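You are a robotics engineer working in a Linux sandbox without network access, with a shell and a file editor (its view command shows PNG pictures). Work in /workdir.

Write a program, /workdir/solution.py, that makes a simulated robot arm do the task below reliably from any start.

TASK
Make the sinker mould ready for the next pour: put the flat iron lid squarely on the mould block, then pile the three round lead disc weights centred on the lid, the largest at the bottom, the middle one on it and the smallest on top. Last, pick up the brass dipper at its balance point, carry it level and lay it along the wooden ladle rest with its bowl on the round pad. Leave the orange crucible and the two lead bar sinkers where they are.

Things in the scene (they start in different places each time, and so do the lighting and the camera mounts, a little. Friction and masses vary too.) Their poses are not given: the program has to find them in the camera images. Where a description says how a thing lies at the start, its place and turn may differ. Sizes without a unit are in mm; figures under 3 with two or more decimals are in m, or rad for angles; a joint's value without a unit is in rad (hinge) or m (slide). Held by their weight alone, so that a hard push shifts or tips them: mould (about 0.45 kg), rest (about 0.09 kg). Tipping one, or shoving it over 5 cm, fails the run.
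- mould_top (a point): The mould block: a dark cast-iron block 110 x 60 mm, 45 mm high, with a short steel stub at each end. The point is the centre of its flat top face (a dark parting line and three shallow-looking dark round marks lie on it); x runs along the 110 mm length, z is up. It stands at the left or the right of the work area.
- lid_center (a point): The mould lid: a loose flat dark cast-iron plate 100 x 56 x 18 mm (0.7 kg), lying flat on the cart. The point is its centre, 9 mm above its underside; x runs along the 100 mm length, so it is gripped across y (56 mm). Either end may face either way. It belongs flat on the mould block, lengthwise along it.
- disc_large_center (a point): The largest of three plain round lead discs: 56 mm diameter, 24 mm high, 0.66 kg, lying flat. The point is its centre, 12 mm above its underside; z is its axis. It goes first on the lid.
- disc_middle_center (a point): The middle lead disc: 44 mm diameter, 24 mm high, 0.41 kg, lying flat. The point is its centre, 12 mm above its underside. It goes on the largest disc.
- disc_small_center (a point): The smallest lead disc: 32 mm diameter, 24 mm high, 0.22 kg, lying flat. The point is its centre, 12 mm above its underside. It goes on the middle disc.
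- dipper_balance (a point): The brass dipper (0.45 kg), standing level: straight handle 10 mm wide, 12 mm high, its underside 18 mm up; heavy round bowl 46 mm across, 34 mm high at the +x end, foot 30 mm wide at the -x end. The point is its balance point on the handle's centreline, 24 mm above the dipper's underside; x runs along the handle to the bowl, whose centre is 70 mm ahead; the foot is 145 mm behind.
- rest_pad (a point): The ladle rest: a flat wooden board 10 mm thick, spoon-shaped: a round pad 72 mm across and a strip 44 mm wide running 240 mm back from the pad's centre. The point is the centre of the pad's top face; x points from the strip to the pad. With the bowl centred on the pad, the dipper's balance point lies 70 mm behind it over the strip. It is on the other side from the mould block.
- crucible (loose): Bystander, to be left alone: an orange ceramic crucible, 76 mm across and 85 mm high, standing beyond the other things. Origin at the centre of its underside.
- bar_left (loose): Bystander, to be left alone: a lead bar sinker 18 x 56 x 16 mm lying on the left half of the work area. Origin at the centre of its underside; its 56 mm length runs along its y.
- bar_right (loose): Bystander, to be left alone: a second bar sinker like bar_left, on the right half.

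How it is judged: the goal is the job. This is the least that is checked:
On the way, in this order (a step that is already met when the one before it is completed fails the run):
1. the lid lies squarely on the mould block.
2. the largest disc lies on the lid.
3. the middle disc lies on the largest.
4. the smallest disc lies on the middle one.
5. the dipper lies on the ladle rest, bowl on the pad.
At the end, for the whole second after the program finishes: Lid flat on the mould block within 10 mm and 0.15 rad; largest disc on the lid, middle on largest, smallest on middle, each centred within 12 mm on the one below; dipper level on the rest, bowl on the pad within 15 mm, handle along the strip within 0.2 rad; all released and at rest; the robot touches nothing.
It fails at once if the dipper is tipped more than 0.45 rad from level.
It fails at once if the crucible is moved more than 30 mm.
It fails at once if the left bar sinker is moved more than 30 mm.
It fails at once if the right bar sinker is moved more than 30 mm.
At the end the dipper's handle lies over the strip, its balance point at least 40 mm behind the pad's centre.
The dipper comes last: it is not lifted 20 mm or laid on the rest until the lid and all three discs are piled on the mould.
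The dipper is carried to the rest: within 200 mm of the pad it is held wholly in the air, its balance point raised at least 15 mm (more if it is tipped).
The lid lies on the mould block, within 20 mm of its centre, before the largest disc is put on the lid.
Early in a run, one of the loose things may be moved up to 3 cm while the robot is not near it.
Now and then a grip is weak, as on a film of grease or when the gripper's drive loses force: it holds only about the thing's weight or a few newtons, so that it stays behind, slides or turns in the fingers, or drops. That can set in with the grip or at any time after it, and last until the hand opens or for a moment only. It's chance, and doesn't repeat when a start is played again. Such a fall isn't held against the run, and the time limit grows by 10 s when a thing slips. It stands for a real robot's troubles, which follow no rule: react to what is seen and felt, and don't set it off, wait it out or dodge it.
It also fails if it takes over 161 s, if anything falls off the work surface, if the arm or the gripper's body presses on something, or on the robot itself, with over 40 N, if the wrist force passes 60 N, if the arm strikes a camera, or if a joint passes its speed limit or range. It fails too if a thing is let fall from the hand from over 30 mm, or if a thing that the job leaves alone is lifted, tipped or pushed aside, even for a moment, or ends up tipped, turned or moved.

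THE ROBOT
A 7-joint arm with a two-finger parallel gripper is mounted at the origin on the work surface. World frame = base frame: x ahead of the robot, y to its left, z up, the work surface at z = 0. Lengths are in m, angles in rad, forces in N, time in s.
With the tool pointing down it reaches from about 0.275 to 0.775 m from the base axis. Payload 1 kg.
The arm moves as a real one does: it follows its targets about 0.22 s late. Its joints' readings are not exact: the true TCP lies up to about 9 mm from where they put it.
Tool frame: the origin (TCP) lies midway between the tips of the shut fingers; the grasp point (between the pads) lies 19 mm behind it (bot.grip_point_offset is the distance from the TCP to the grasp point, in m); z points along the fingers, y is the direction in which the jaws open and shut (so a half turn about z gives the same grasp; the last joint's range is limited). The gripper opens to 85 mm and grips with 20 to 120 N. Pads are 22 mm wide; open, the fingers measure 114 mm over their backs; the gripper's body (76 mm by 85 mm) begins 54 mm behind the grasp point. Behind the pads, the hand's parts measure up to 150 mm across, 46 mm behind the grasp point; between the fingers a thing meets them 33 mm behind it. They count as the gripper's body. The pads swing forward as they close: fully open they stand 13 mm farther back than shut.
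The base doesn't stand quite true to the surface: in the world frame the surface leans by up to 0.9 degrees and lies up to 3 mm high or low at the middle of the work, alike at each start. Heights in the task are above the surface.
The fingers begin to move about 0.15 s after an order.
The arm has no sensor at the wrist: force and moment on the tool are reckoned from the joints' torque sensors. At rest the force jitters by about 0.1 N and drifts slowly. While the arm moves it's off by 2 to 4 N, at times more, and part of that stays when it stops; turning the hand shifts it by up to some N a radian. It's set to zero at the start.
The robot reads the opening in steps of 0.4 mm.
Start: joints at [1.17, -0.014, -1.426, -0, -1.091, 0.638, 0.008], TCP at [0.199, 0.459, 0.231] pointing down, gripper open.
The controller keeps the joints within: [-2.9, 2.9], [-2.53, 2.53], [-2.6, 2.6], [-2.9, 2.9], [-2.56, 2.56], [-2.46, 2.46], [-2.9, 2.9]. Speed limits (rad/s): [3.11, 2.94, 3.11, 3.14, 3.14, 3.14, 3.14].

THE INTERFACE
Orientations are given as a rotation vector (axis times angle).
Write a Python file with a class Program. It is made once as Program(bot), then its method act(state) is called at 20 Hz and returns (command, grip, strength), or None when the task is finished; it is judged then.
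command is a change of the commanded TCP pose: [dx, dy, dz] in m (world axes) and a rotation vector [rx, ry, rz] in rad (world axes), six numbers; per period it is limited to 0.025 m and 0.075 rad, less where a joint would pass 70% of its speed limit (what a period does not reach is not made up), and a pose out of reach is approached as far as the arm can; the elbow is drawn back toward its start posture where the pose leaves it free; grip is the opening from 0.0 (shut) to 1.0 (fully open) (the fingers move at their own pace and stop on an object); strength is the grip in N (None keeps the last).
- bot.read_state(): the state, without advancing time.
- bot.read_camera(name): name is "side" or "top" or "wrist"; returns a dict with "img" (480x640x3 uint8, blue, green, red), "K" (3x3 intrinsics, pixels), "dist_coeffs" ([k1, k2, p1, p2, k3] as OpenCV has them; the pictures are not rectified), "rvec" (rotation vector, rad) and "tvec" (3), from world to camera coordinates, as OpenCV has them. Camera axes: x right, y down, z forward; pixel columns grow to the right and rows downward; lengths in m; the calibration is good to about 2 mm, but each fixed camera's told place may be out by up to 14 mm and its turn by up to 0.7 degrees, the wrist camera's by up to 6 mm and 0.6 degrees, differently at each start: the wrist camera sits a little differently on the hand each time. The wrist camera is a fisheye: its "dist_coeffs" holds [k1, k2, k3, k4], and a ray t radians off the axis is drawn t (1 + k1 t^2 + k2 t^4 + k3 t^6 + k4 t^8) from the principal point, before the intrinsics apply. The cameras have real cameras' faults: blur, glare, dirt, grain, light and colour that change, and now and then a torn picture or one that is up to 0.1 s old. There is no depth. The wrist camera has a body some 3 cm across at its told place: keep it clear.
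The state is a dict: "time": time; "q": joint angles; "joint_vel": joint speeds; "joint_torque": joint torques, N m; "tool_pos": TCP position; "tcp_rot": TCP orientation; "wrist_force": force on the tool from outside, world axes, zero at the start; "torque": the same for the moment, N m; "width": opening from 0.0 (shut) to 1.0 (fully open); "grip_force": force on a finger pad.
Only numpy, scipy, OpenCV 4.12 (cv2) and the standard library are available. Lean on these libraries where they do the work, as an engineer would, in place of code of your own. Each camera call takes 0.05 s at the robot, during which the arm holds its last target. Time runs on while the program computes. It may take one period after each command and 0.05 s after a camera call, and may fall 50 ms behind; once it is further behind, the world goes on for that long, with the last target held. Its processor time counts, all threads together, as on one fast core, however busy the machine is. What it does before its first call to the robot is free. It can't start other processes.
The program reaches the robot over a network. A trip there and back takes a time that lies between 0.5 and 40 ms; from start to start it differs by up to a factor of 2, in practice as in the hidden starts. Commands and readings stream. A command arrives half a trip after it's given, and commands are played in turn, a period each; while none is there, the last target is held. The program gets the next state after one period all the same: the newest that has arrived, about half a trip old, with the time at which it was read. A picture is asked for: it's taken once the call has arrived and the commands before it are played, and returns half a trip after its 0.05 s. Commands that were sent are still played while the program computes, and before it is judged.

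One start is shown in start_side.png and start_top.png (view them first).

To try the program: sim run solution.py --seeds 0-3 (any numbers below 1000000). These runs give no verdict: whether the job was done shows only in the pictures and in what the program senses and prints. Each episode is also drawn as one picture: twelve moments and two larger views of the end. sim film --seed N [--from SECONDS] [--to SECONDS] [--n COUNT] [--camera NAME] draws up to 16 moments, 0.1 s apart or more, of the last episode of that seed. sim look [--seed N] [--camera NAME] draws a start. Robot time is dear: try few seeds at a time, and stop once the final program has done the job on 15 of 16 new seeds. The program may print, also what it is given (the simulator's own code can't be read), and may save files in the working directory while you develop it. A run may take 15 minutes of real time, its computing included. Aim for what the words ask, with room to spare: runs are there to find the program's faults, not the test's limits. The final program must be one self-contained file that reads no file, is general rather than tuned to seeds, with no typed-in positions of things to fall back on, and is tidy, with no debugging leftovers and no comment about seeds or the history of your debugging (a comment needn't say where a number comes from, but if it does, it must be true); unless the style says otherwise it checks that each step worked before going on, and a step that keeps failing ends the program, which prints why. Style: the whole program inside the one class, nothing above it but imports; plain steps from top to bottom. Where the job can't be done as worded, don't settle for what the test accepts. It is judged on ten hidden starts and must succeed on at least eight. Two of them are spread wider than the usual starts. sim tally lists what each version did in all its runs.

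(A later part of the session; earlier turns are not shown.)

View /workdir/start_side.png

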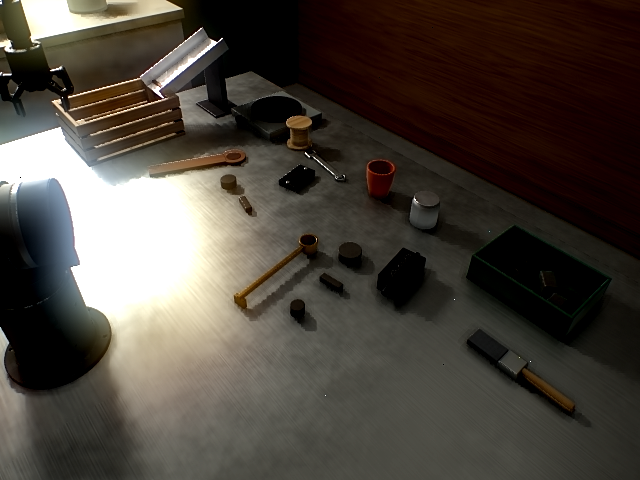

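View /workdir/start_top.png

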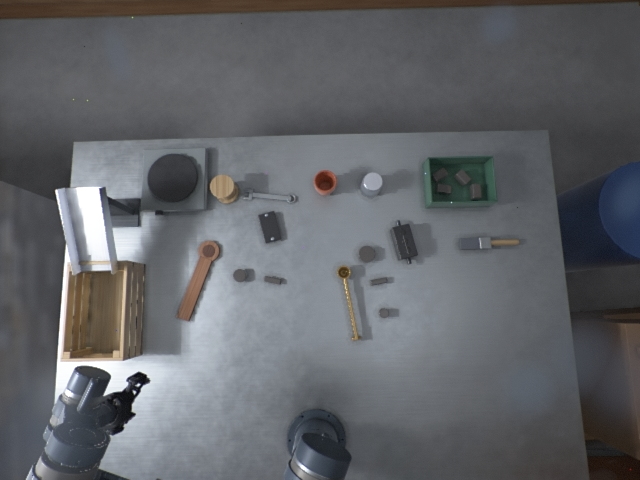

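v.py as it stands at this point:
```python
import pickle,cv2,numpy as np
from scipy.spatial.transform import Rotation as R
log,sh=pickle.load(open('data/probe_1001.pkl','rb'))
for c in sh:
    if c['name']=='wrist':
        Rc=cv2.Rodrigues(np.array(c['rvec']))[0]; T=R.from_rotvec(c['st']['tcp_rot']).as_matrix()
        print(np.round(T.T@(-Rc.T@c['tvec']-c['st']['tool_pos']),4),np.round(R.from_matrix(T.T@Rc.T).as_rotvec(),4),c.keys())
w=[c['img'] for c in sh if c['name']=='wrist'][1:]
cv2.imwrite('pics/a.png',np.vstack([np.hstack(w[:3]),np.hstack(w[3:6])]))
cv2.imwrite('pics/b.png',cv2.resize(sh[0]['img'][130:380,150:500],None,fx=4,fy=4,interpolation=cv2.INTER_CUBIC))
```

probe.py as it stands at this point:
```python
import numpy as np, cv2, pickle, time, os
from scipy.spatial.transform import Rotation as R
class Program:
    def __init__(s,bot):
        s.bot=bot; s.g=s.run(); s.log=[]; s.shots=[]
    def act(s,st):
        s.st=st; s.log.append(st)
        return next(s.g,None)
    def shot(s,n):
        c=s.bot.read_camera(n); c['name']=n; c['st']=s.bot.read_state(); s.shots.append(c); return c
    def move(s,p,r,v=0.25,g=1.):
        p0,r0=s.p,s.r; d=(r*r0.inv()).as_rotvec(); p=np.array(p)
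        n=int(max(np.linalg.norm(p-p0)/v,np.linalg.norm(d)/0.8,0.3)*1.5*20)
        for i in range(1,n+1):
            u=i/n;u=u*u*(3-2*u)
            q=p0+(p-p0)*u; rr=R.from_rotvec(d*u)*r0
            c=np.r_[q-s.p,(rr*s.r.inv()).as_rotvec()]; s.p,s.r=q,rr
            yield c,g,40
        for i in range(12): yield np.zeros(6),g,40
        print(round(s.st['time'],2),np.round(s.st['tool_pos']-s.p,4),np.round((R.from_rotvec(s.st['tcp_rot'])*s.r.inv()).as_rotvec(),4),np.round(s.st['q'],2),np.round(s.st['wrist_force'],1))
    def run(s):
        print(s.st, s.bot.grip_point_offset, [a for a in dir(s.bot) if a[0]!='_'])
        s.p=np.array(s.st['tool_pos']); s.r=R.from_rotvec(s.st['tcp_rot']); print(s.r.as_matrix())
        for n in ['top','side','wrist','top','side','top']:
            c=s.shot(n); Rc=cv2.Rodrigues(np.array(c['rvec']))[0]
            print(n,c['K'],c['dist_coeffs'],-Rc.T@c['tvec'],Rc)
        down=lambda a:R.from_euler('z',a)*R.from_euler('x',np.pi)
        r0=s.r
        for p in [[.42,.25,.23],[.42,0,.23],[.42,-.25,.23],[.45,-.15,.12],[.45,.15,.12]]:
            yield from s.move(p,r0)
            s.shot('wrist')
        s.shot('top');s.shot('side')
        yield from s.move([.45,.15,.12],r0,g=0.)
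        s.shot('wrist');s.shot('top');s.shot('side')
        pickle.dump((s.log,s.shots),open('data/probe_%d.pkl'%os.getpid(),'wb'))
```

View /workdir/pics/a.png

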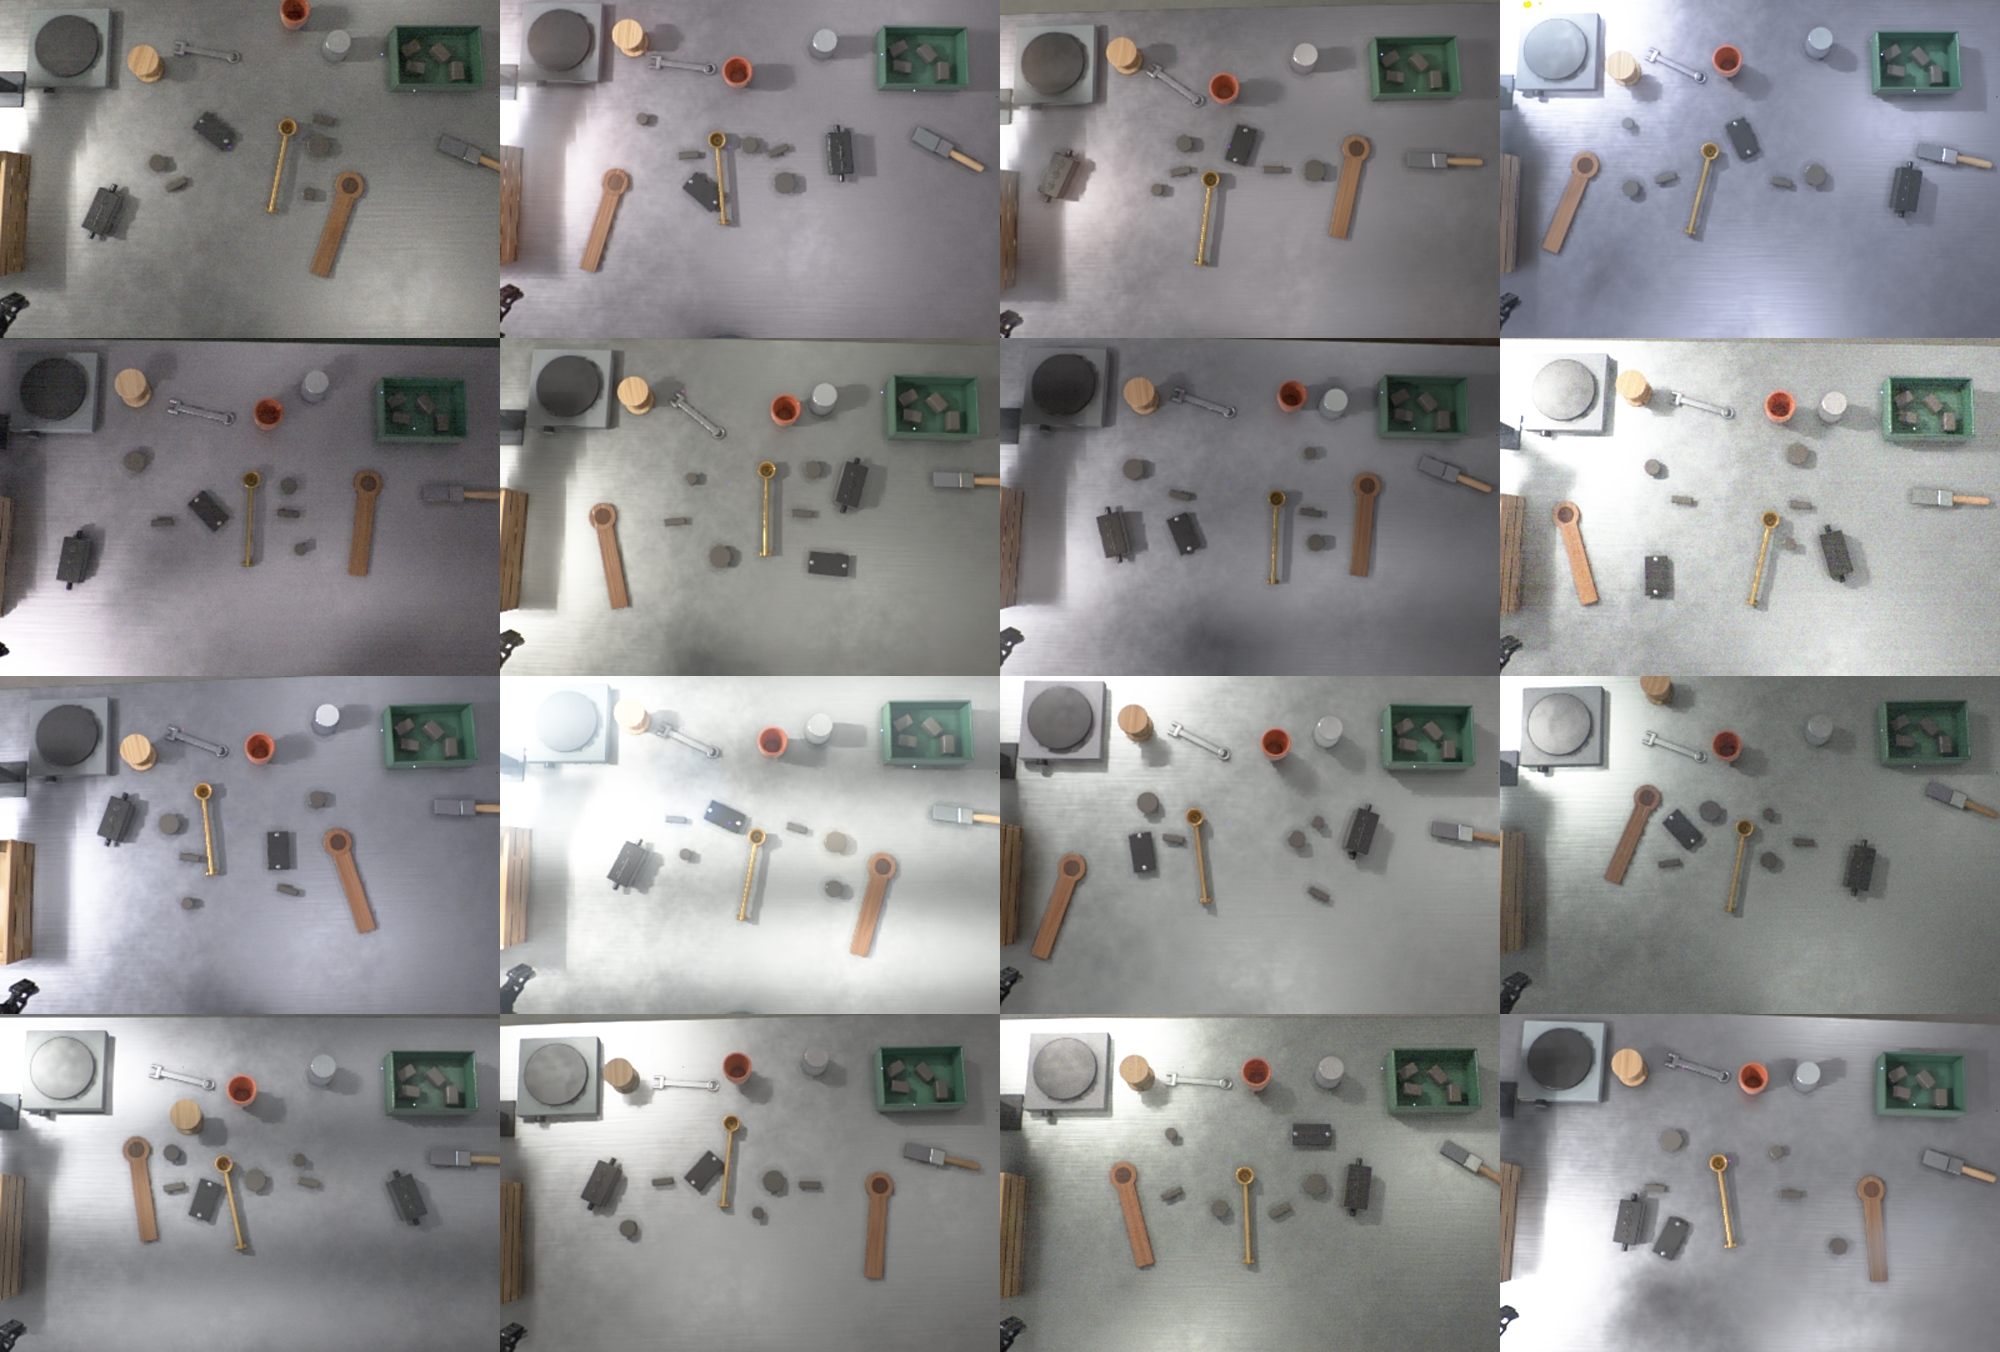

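```bash
cd /workdir; python3 - <<'E'
s=open('probe.py').read()
s=s[:s.index('    def run(s):')].replace("        print(round(s.st","        if 0:print(round(s.st")+'''    def run(s):
        s.p=np.array(s.st['tool_pos']); s.r=R.from_rotvec(s.st['tcp_rot'])
        for n in ['top','top','side','wrist']: s.shot(n)
        down=lambda a:R.from_euler('z',a)*R.from_euler('x',np.pi)
        for p,g in zip([[.43,.3,.2],[.45,.1,.2],[.45,-.1,.2],[.43,-.3,.2]],[0.,0.,1.,1.]):
            yield from s.move(p,down(0),0.35,g)
            s.shot('wrist');s.shot('wrist')
        import glob
        pickle.dump((s.log,s.shots),open('data/sv_%d_%d.pkl'%(time.time(),os.getpid()),'wb'))
'''
open('probe2.py','w').write(s)
E
for i in 2 3 6 9 11 14 15 10; do sim run probe2.py --seeds $i | head -3; mv data/sv_* data/s$i.pkl; done; ls data
```

```bash
cd /workdir; cat > v.py <<'E'
import pickle,cv2,numpy as np
rows=[]
for i in [2,3,6,9,11,14,15,10]:
    log,sh=pickle.load(open('data/s%d.pkl'%i,'rb'))
    rows.append(np.hstack([c['img'][:360,60:580] for c in sh[4::2]]))
    print(sh[4]['K'].ravel(),sh[4]['dist_coeffs'],sh[4]['tvec'])
cv2.imwrite('pics/a.png',np.vstack(rows[:4]));cv2.imwrite('pics/b.png',np.vstack(rows[4:]))
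E
python3 v.py
```

View /workdir/pics/a.png

View /workdir/pics/b.png

```text
seed 2: ran (9.34 s)
  peaks (forces smoothed over 0.04 s; joint_speed as a share of its limit): {'wrist_N': 1.05, 'joint_speed': 0.23}
seed 2 drawn, picture: /workdir/pics/film_2_2.png
seed 3: ran (9.21 s)
  peaks (forces smoothed over 0.04 s; joint_speed as a share of its limit): {'wrist_N': 1.05, 'joint_speed': 0.23}
seed 3 drawn, picture: /workdir/pics/film_3_3.png
seed 6: ran (9.32 s)
  peaks (forces smoothed over 0.04 s; joint_speed as a share of its limit): {'wrist_N': 1.05, 'joint_speed': 0.23}
seed 6 drawn, picture: /workdir/pics/film_4_6.png
seed 9: ran (9.33 s)
  peaks (forces smoothed over 0.04 s; joint_speed as a share of its limit): {'wrist_N': 1.05, 'joint_speed': 0.23}
seed 9 drawn, picture: /workdir/pics/film_5_9.png
seed 11: ran (9.22 s)
  peaks (forces smoothed over 0.04 s; joint_speed as a share of its limit): {'wrist_N': 1.05, 'joint_speed': 0.23}
seed 11 drawn, picture: /workdir/pics/film_6_11.png
seed 14: ran (9.32 s)
  peaks (forces smoothed over 0.04 s; joint_speed as a share of its limit): {'wrist_N': 1.05, 'joint_speed': 0.23}
seed 14 drawn, picture: /workdir/pics/film_7_14.png
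seed 15: ran (9.34 s)
  peaks (forces smoothed over 0.04 s; joint_speed as a share of its limit): {'wrist_N': 1.05, 'joint_speed': 0.23}
seed 15 drawn, picture: /workdir/pics/film_8_15.png
seed 10: ran (9.3 s)
  peaks (forces smoothed over 0.04 s; joint_speed as a share of its limit): {'wrist_N': 1.05, 'joint_speed': 0.23}
seed 10 drawn, picture: /workdir/pics/film_9_10.png
probe_1001.pkl
s10.pkl
s11.pkl
s14.pkl
s15.pkl
s2.pkl
s3.pkl
s6.pkl
s9.pkl
```

```text
[247.504   0.    319.032   0.    247.604 242.932   0.      0.      1.   ] [-0.02034 -0.0004  -0.00025 -0.00034] [0.31046527 0.37267679 0.49263929]
[247.504   0.    319.032   0.    247.604 242.932   0.      0.      1.   ] [-0.02034 -0.0004  -0.00025 -0.00034] [0.31053211 0.37256191 0.49264749]
[247.504   0.    319.032   0.    247.604 242.932   0.      0.      1.   ] [-0.02034 -0.0004  -0.00025 -0.00034] [0.31049462 0.37263848 0.49262135]
[247.504   0.    319.032   0.    247.604 242.932   0.      0.      1.   ] [-0.02034 -0.0004  -0.00025 -0.00034] [0.31044552 0.37265679 0.49266241]
[247.504   0.    319.032   0.    247.604 242.932   0.      0.      1.   ] [-0.02034 -0.0004  -0.00025 -0.00034] [0.31079625 0.37243567 0.49254106]
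[247.504   0.    319.032   0.    247.604 242.932   0.      0.      1.   ] [-0.02034 -0.0004  -0.00025 -0.00034] [0.31048815 0.37257689 0.49267847]
[247.504   0.    319.032   0.    247.604 242.932   0.      0.      1.   ] [-0.02034 -0.0004  -0.00025 -0.00034] [0.31044848 0.37264962 0.49265064]
[247.504   0.    319.032   0.    247.604 242.932   0.      0.      1.   ] [-0.02034 -0.0004  -0.00025 -0.00034] [0.31068222 0.3724203  0.49261462]
```

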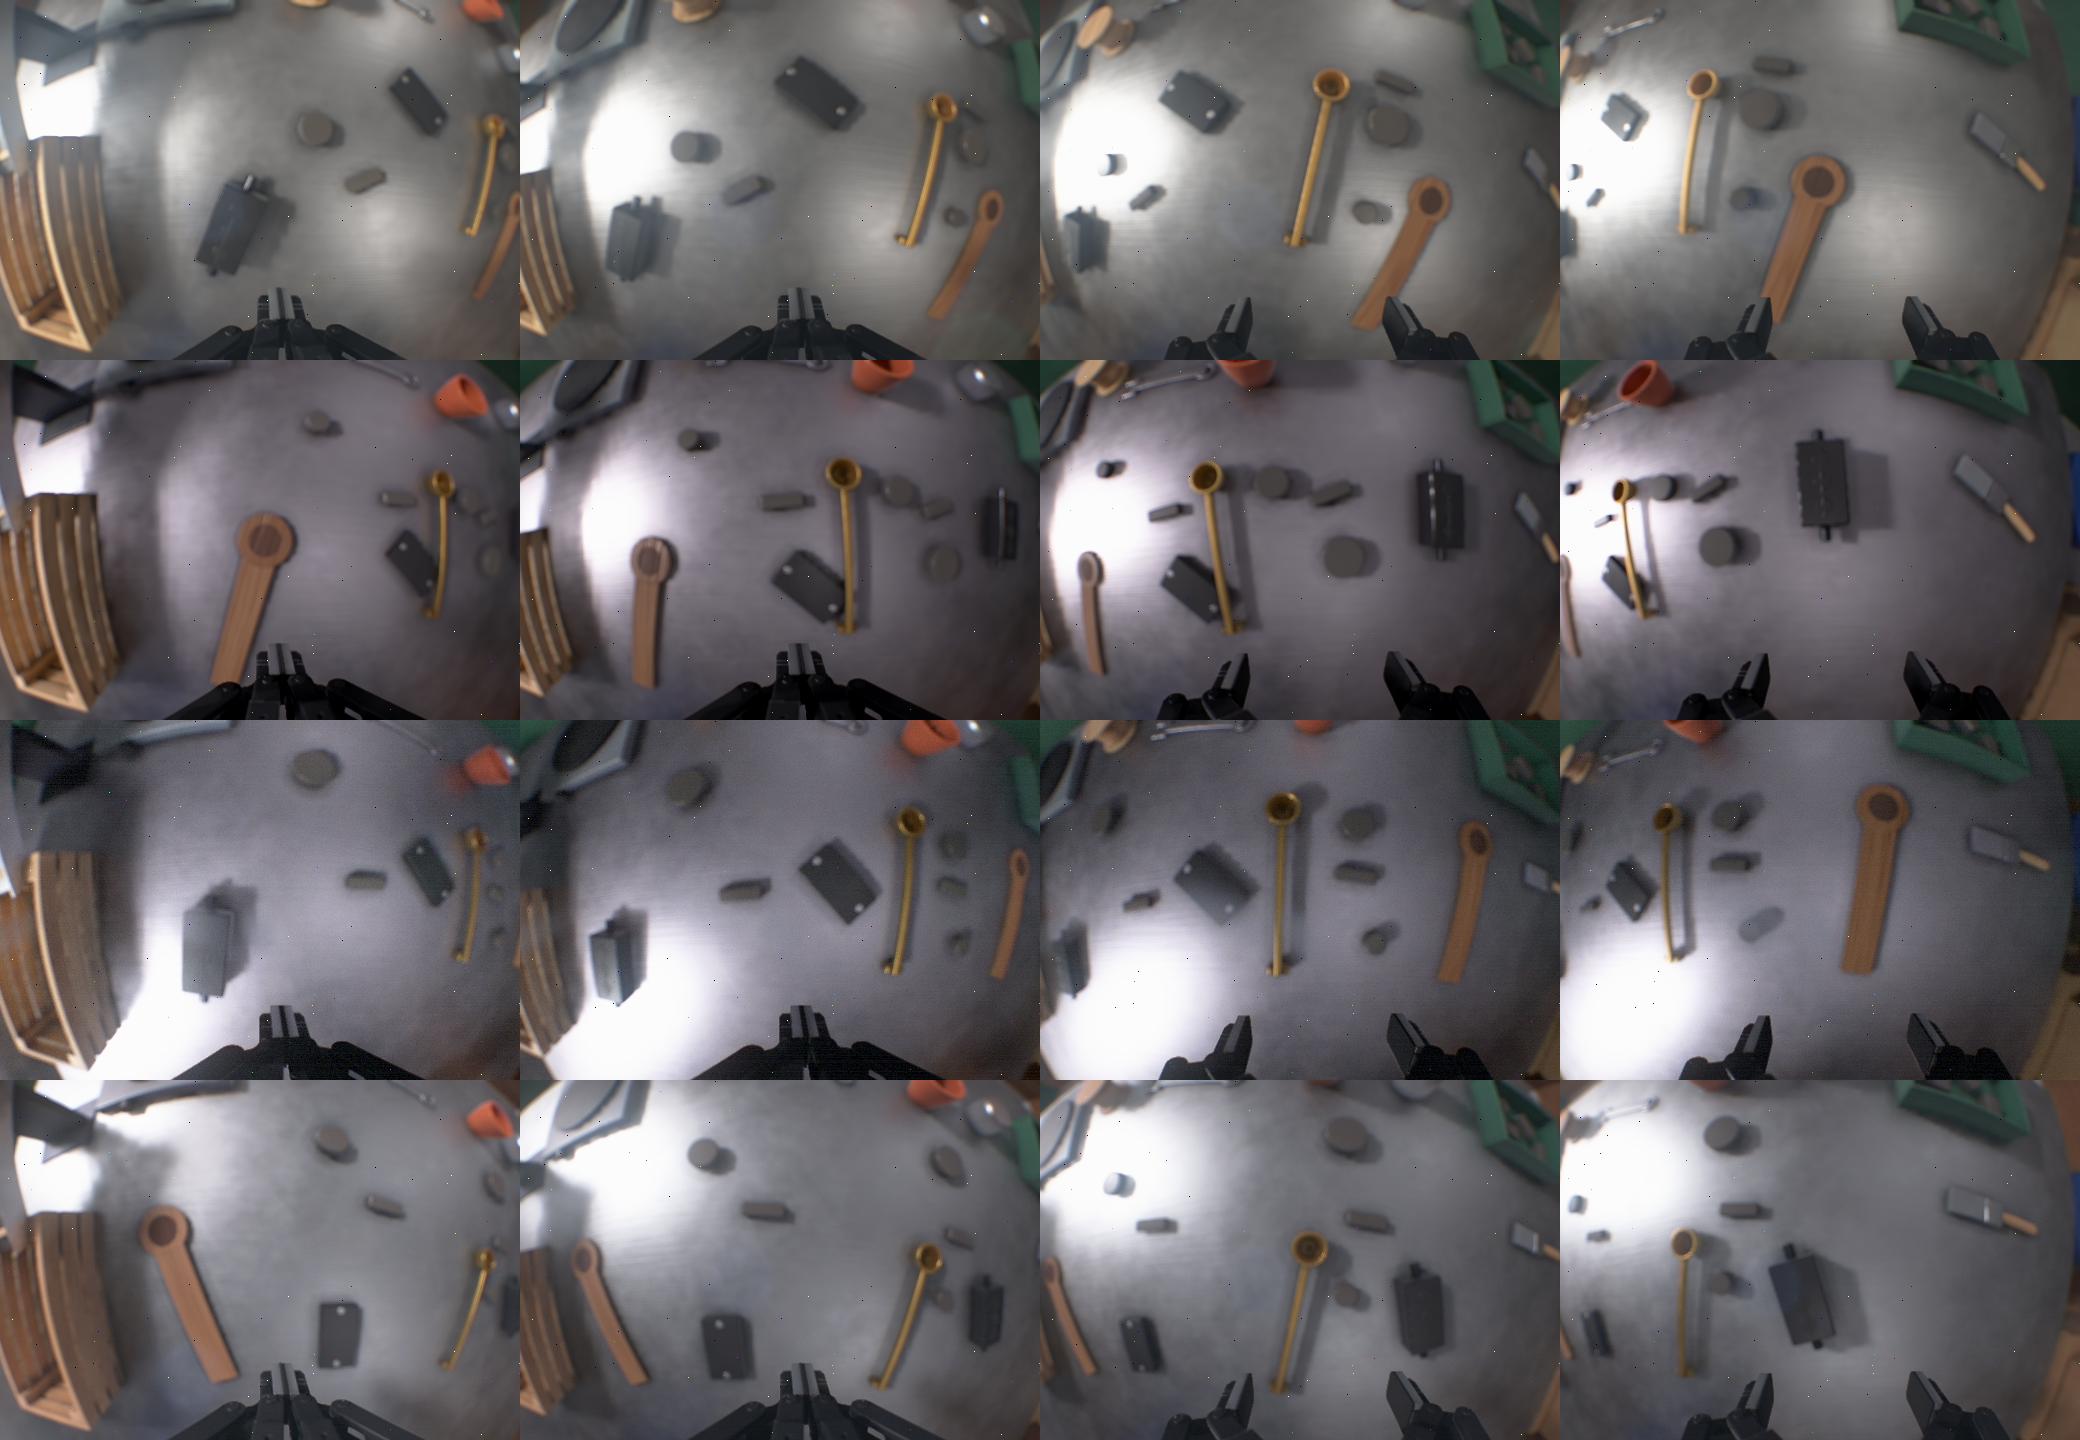

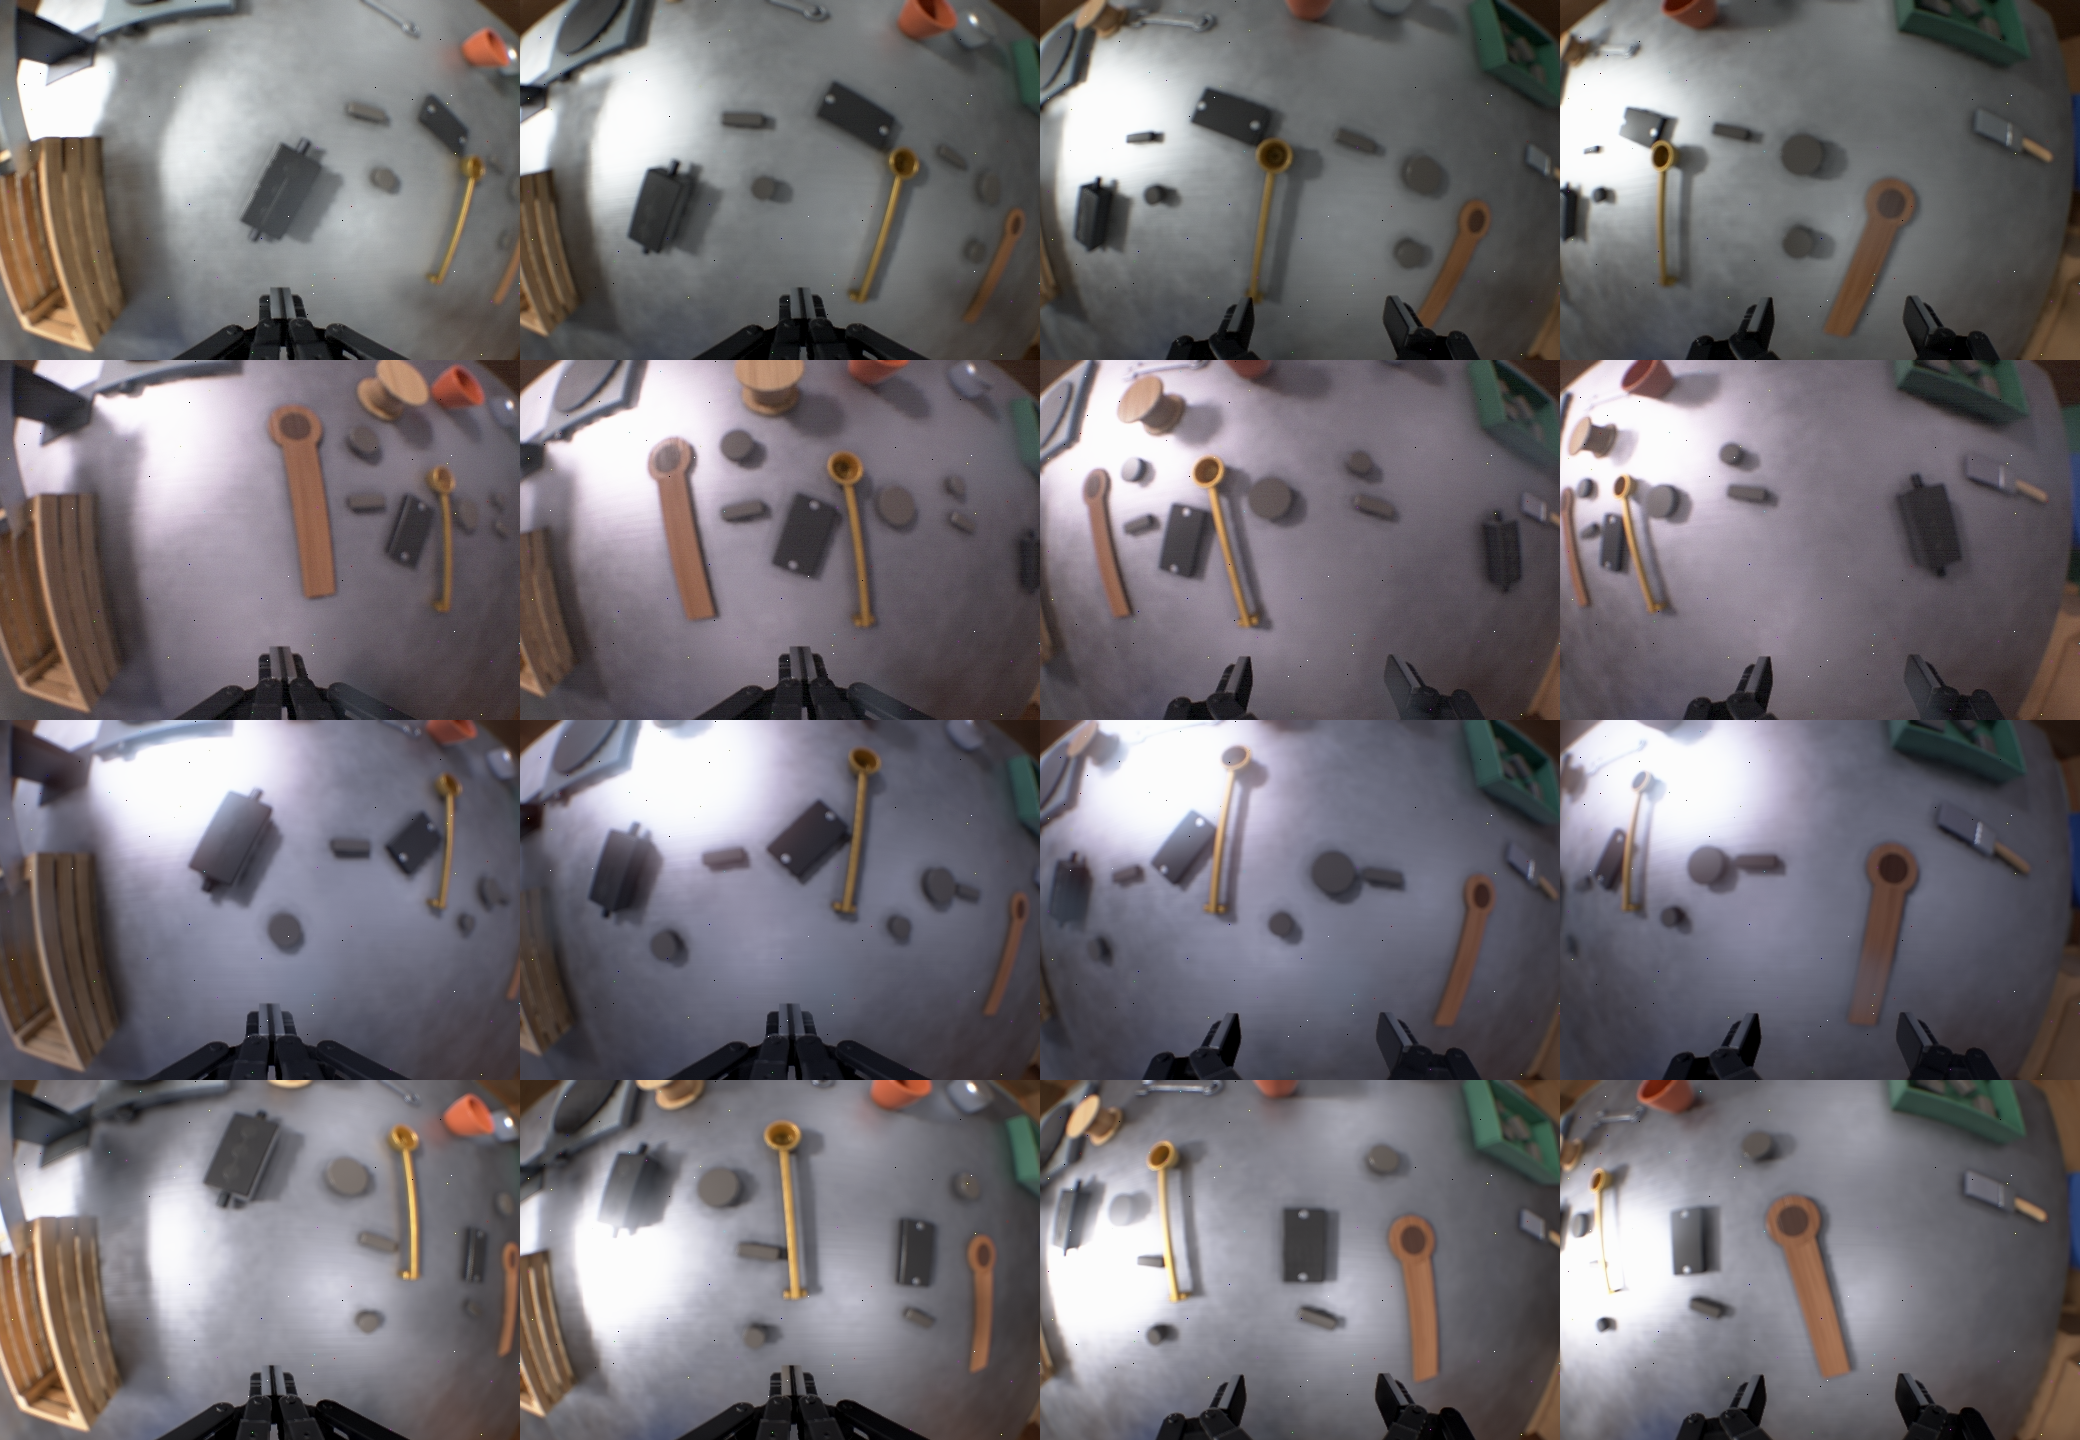

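```bash
cd /workdir; cat > v.py <<'E'
import pickle,cv2,numpy as np
from scipy.spatial.transform import Rotation as R
rows=[]
def proj(c,P):
    T=R.from_rotvec(c['st']['tcp_rot']); W=T.apply(P)+c['st']['tool_pos']
    return cv2.fisheye.projectPoints(W[None],np.array(c['rvec']),np.array(c['tvec']),np.array(c['K']),np.array(c['dist_coeffs']))[0][0]
for i in [2,6,9,15]:
    log,sh=pickle.load(open('data/s%d.pkl'%i,'rb'))
    r=[]
    for c,w,b in ((sh[6],0,0),(sh[8],.0425,.013)):
        x0,x1=(290,390) if w==0 else (220,460)
        im=cv2.resize((255*(c['img'][270:370,x0:x1]/255.)**.6).astype(np.uint8),None,fx=5,fy=5,interpolation=cv2.INTER_CUBIC)
        P=np.array([[x,s*(w+t),-b-z] for x in(-.011,.011) for s in(-1,1) for t in (0,.0065) for z in (0,.0375)])
        for u,v in proj(c,P): cv2.circle(im,(int((u-x0+.5)*5),int((v-270+.5)*5)),3,(0,0,255),-1)
        r.append(im); print(c['st']['width'])
    rows.append(np.hstack(r))
cv2.imwrite('pics/a.png',np.vstack(rows))
E
python3 v.py
```

View /workdir/pics/a.png

```text
0.0
0.9985362997658079
0.0
0.9985362997658079
0.0
0.9985362997658079
0.0
0.9985362997658079
```

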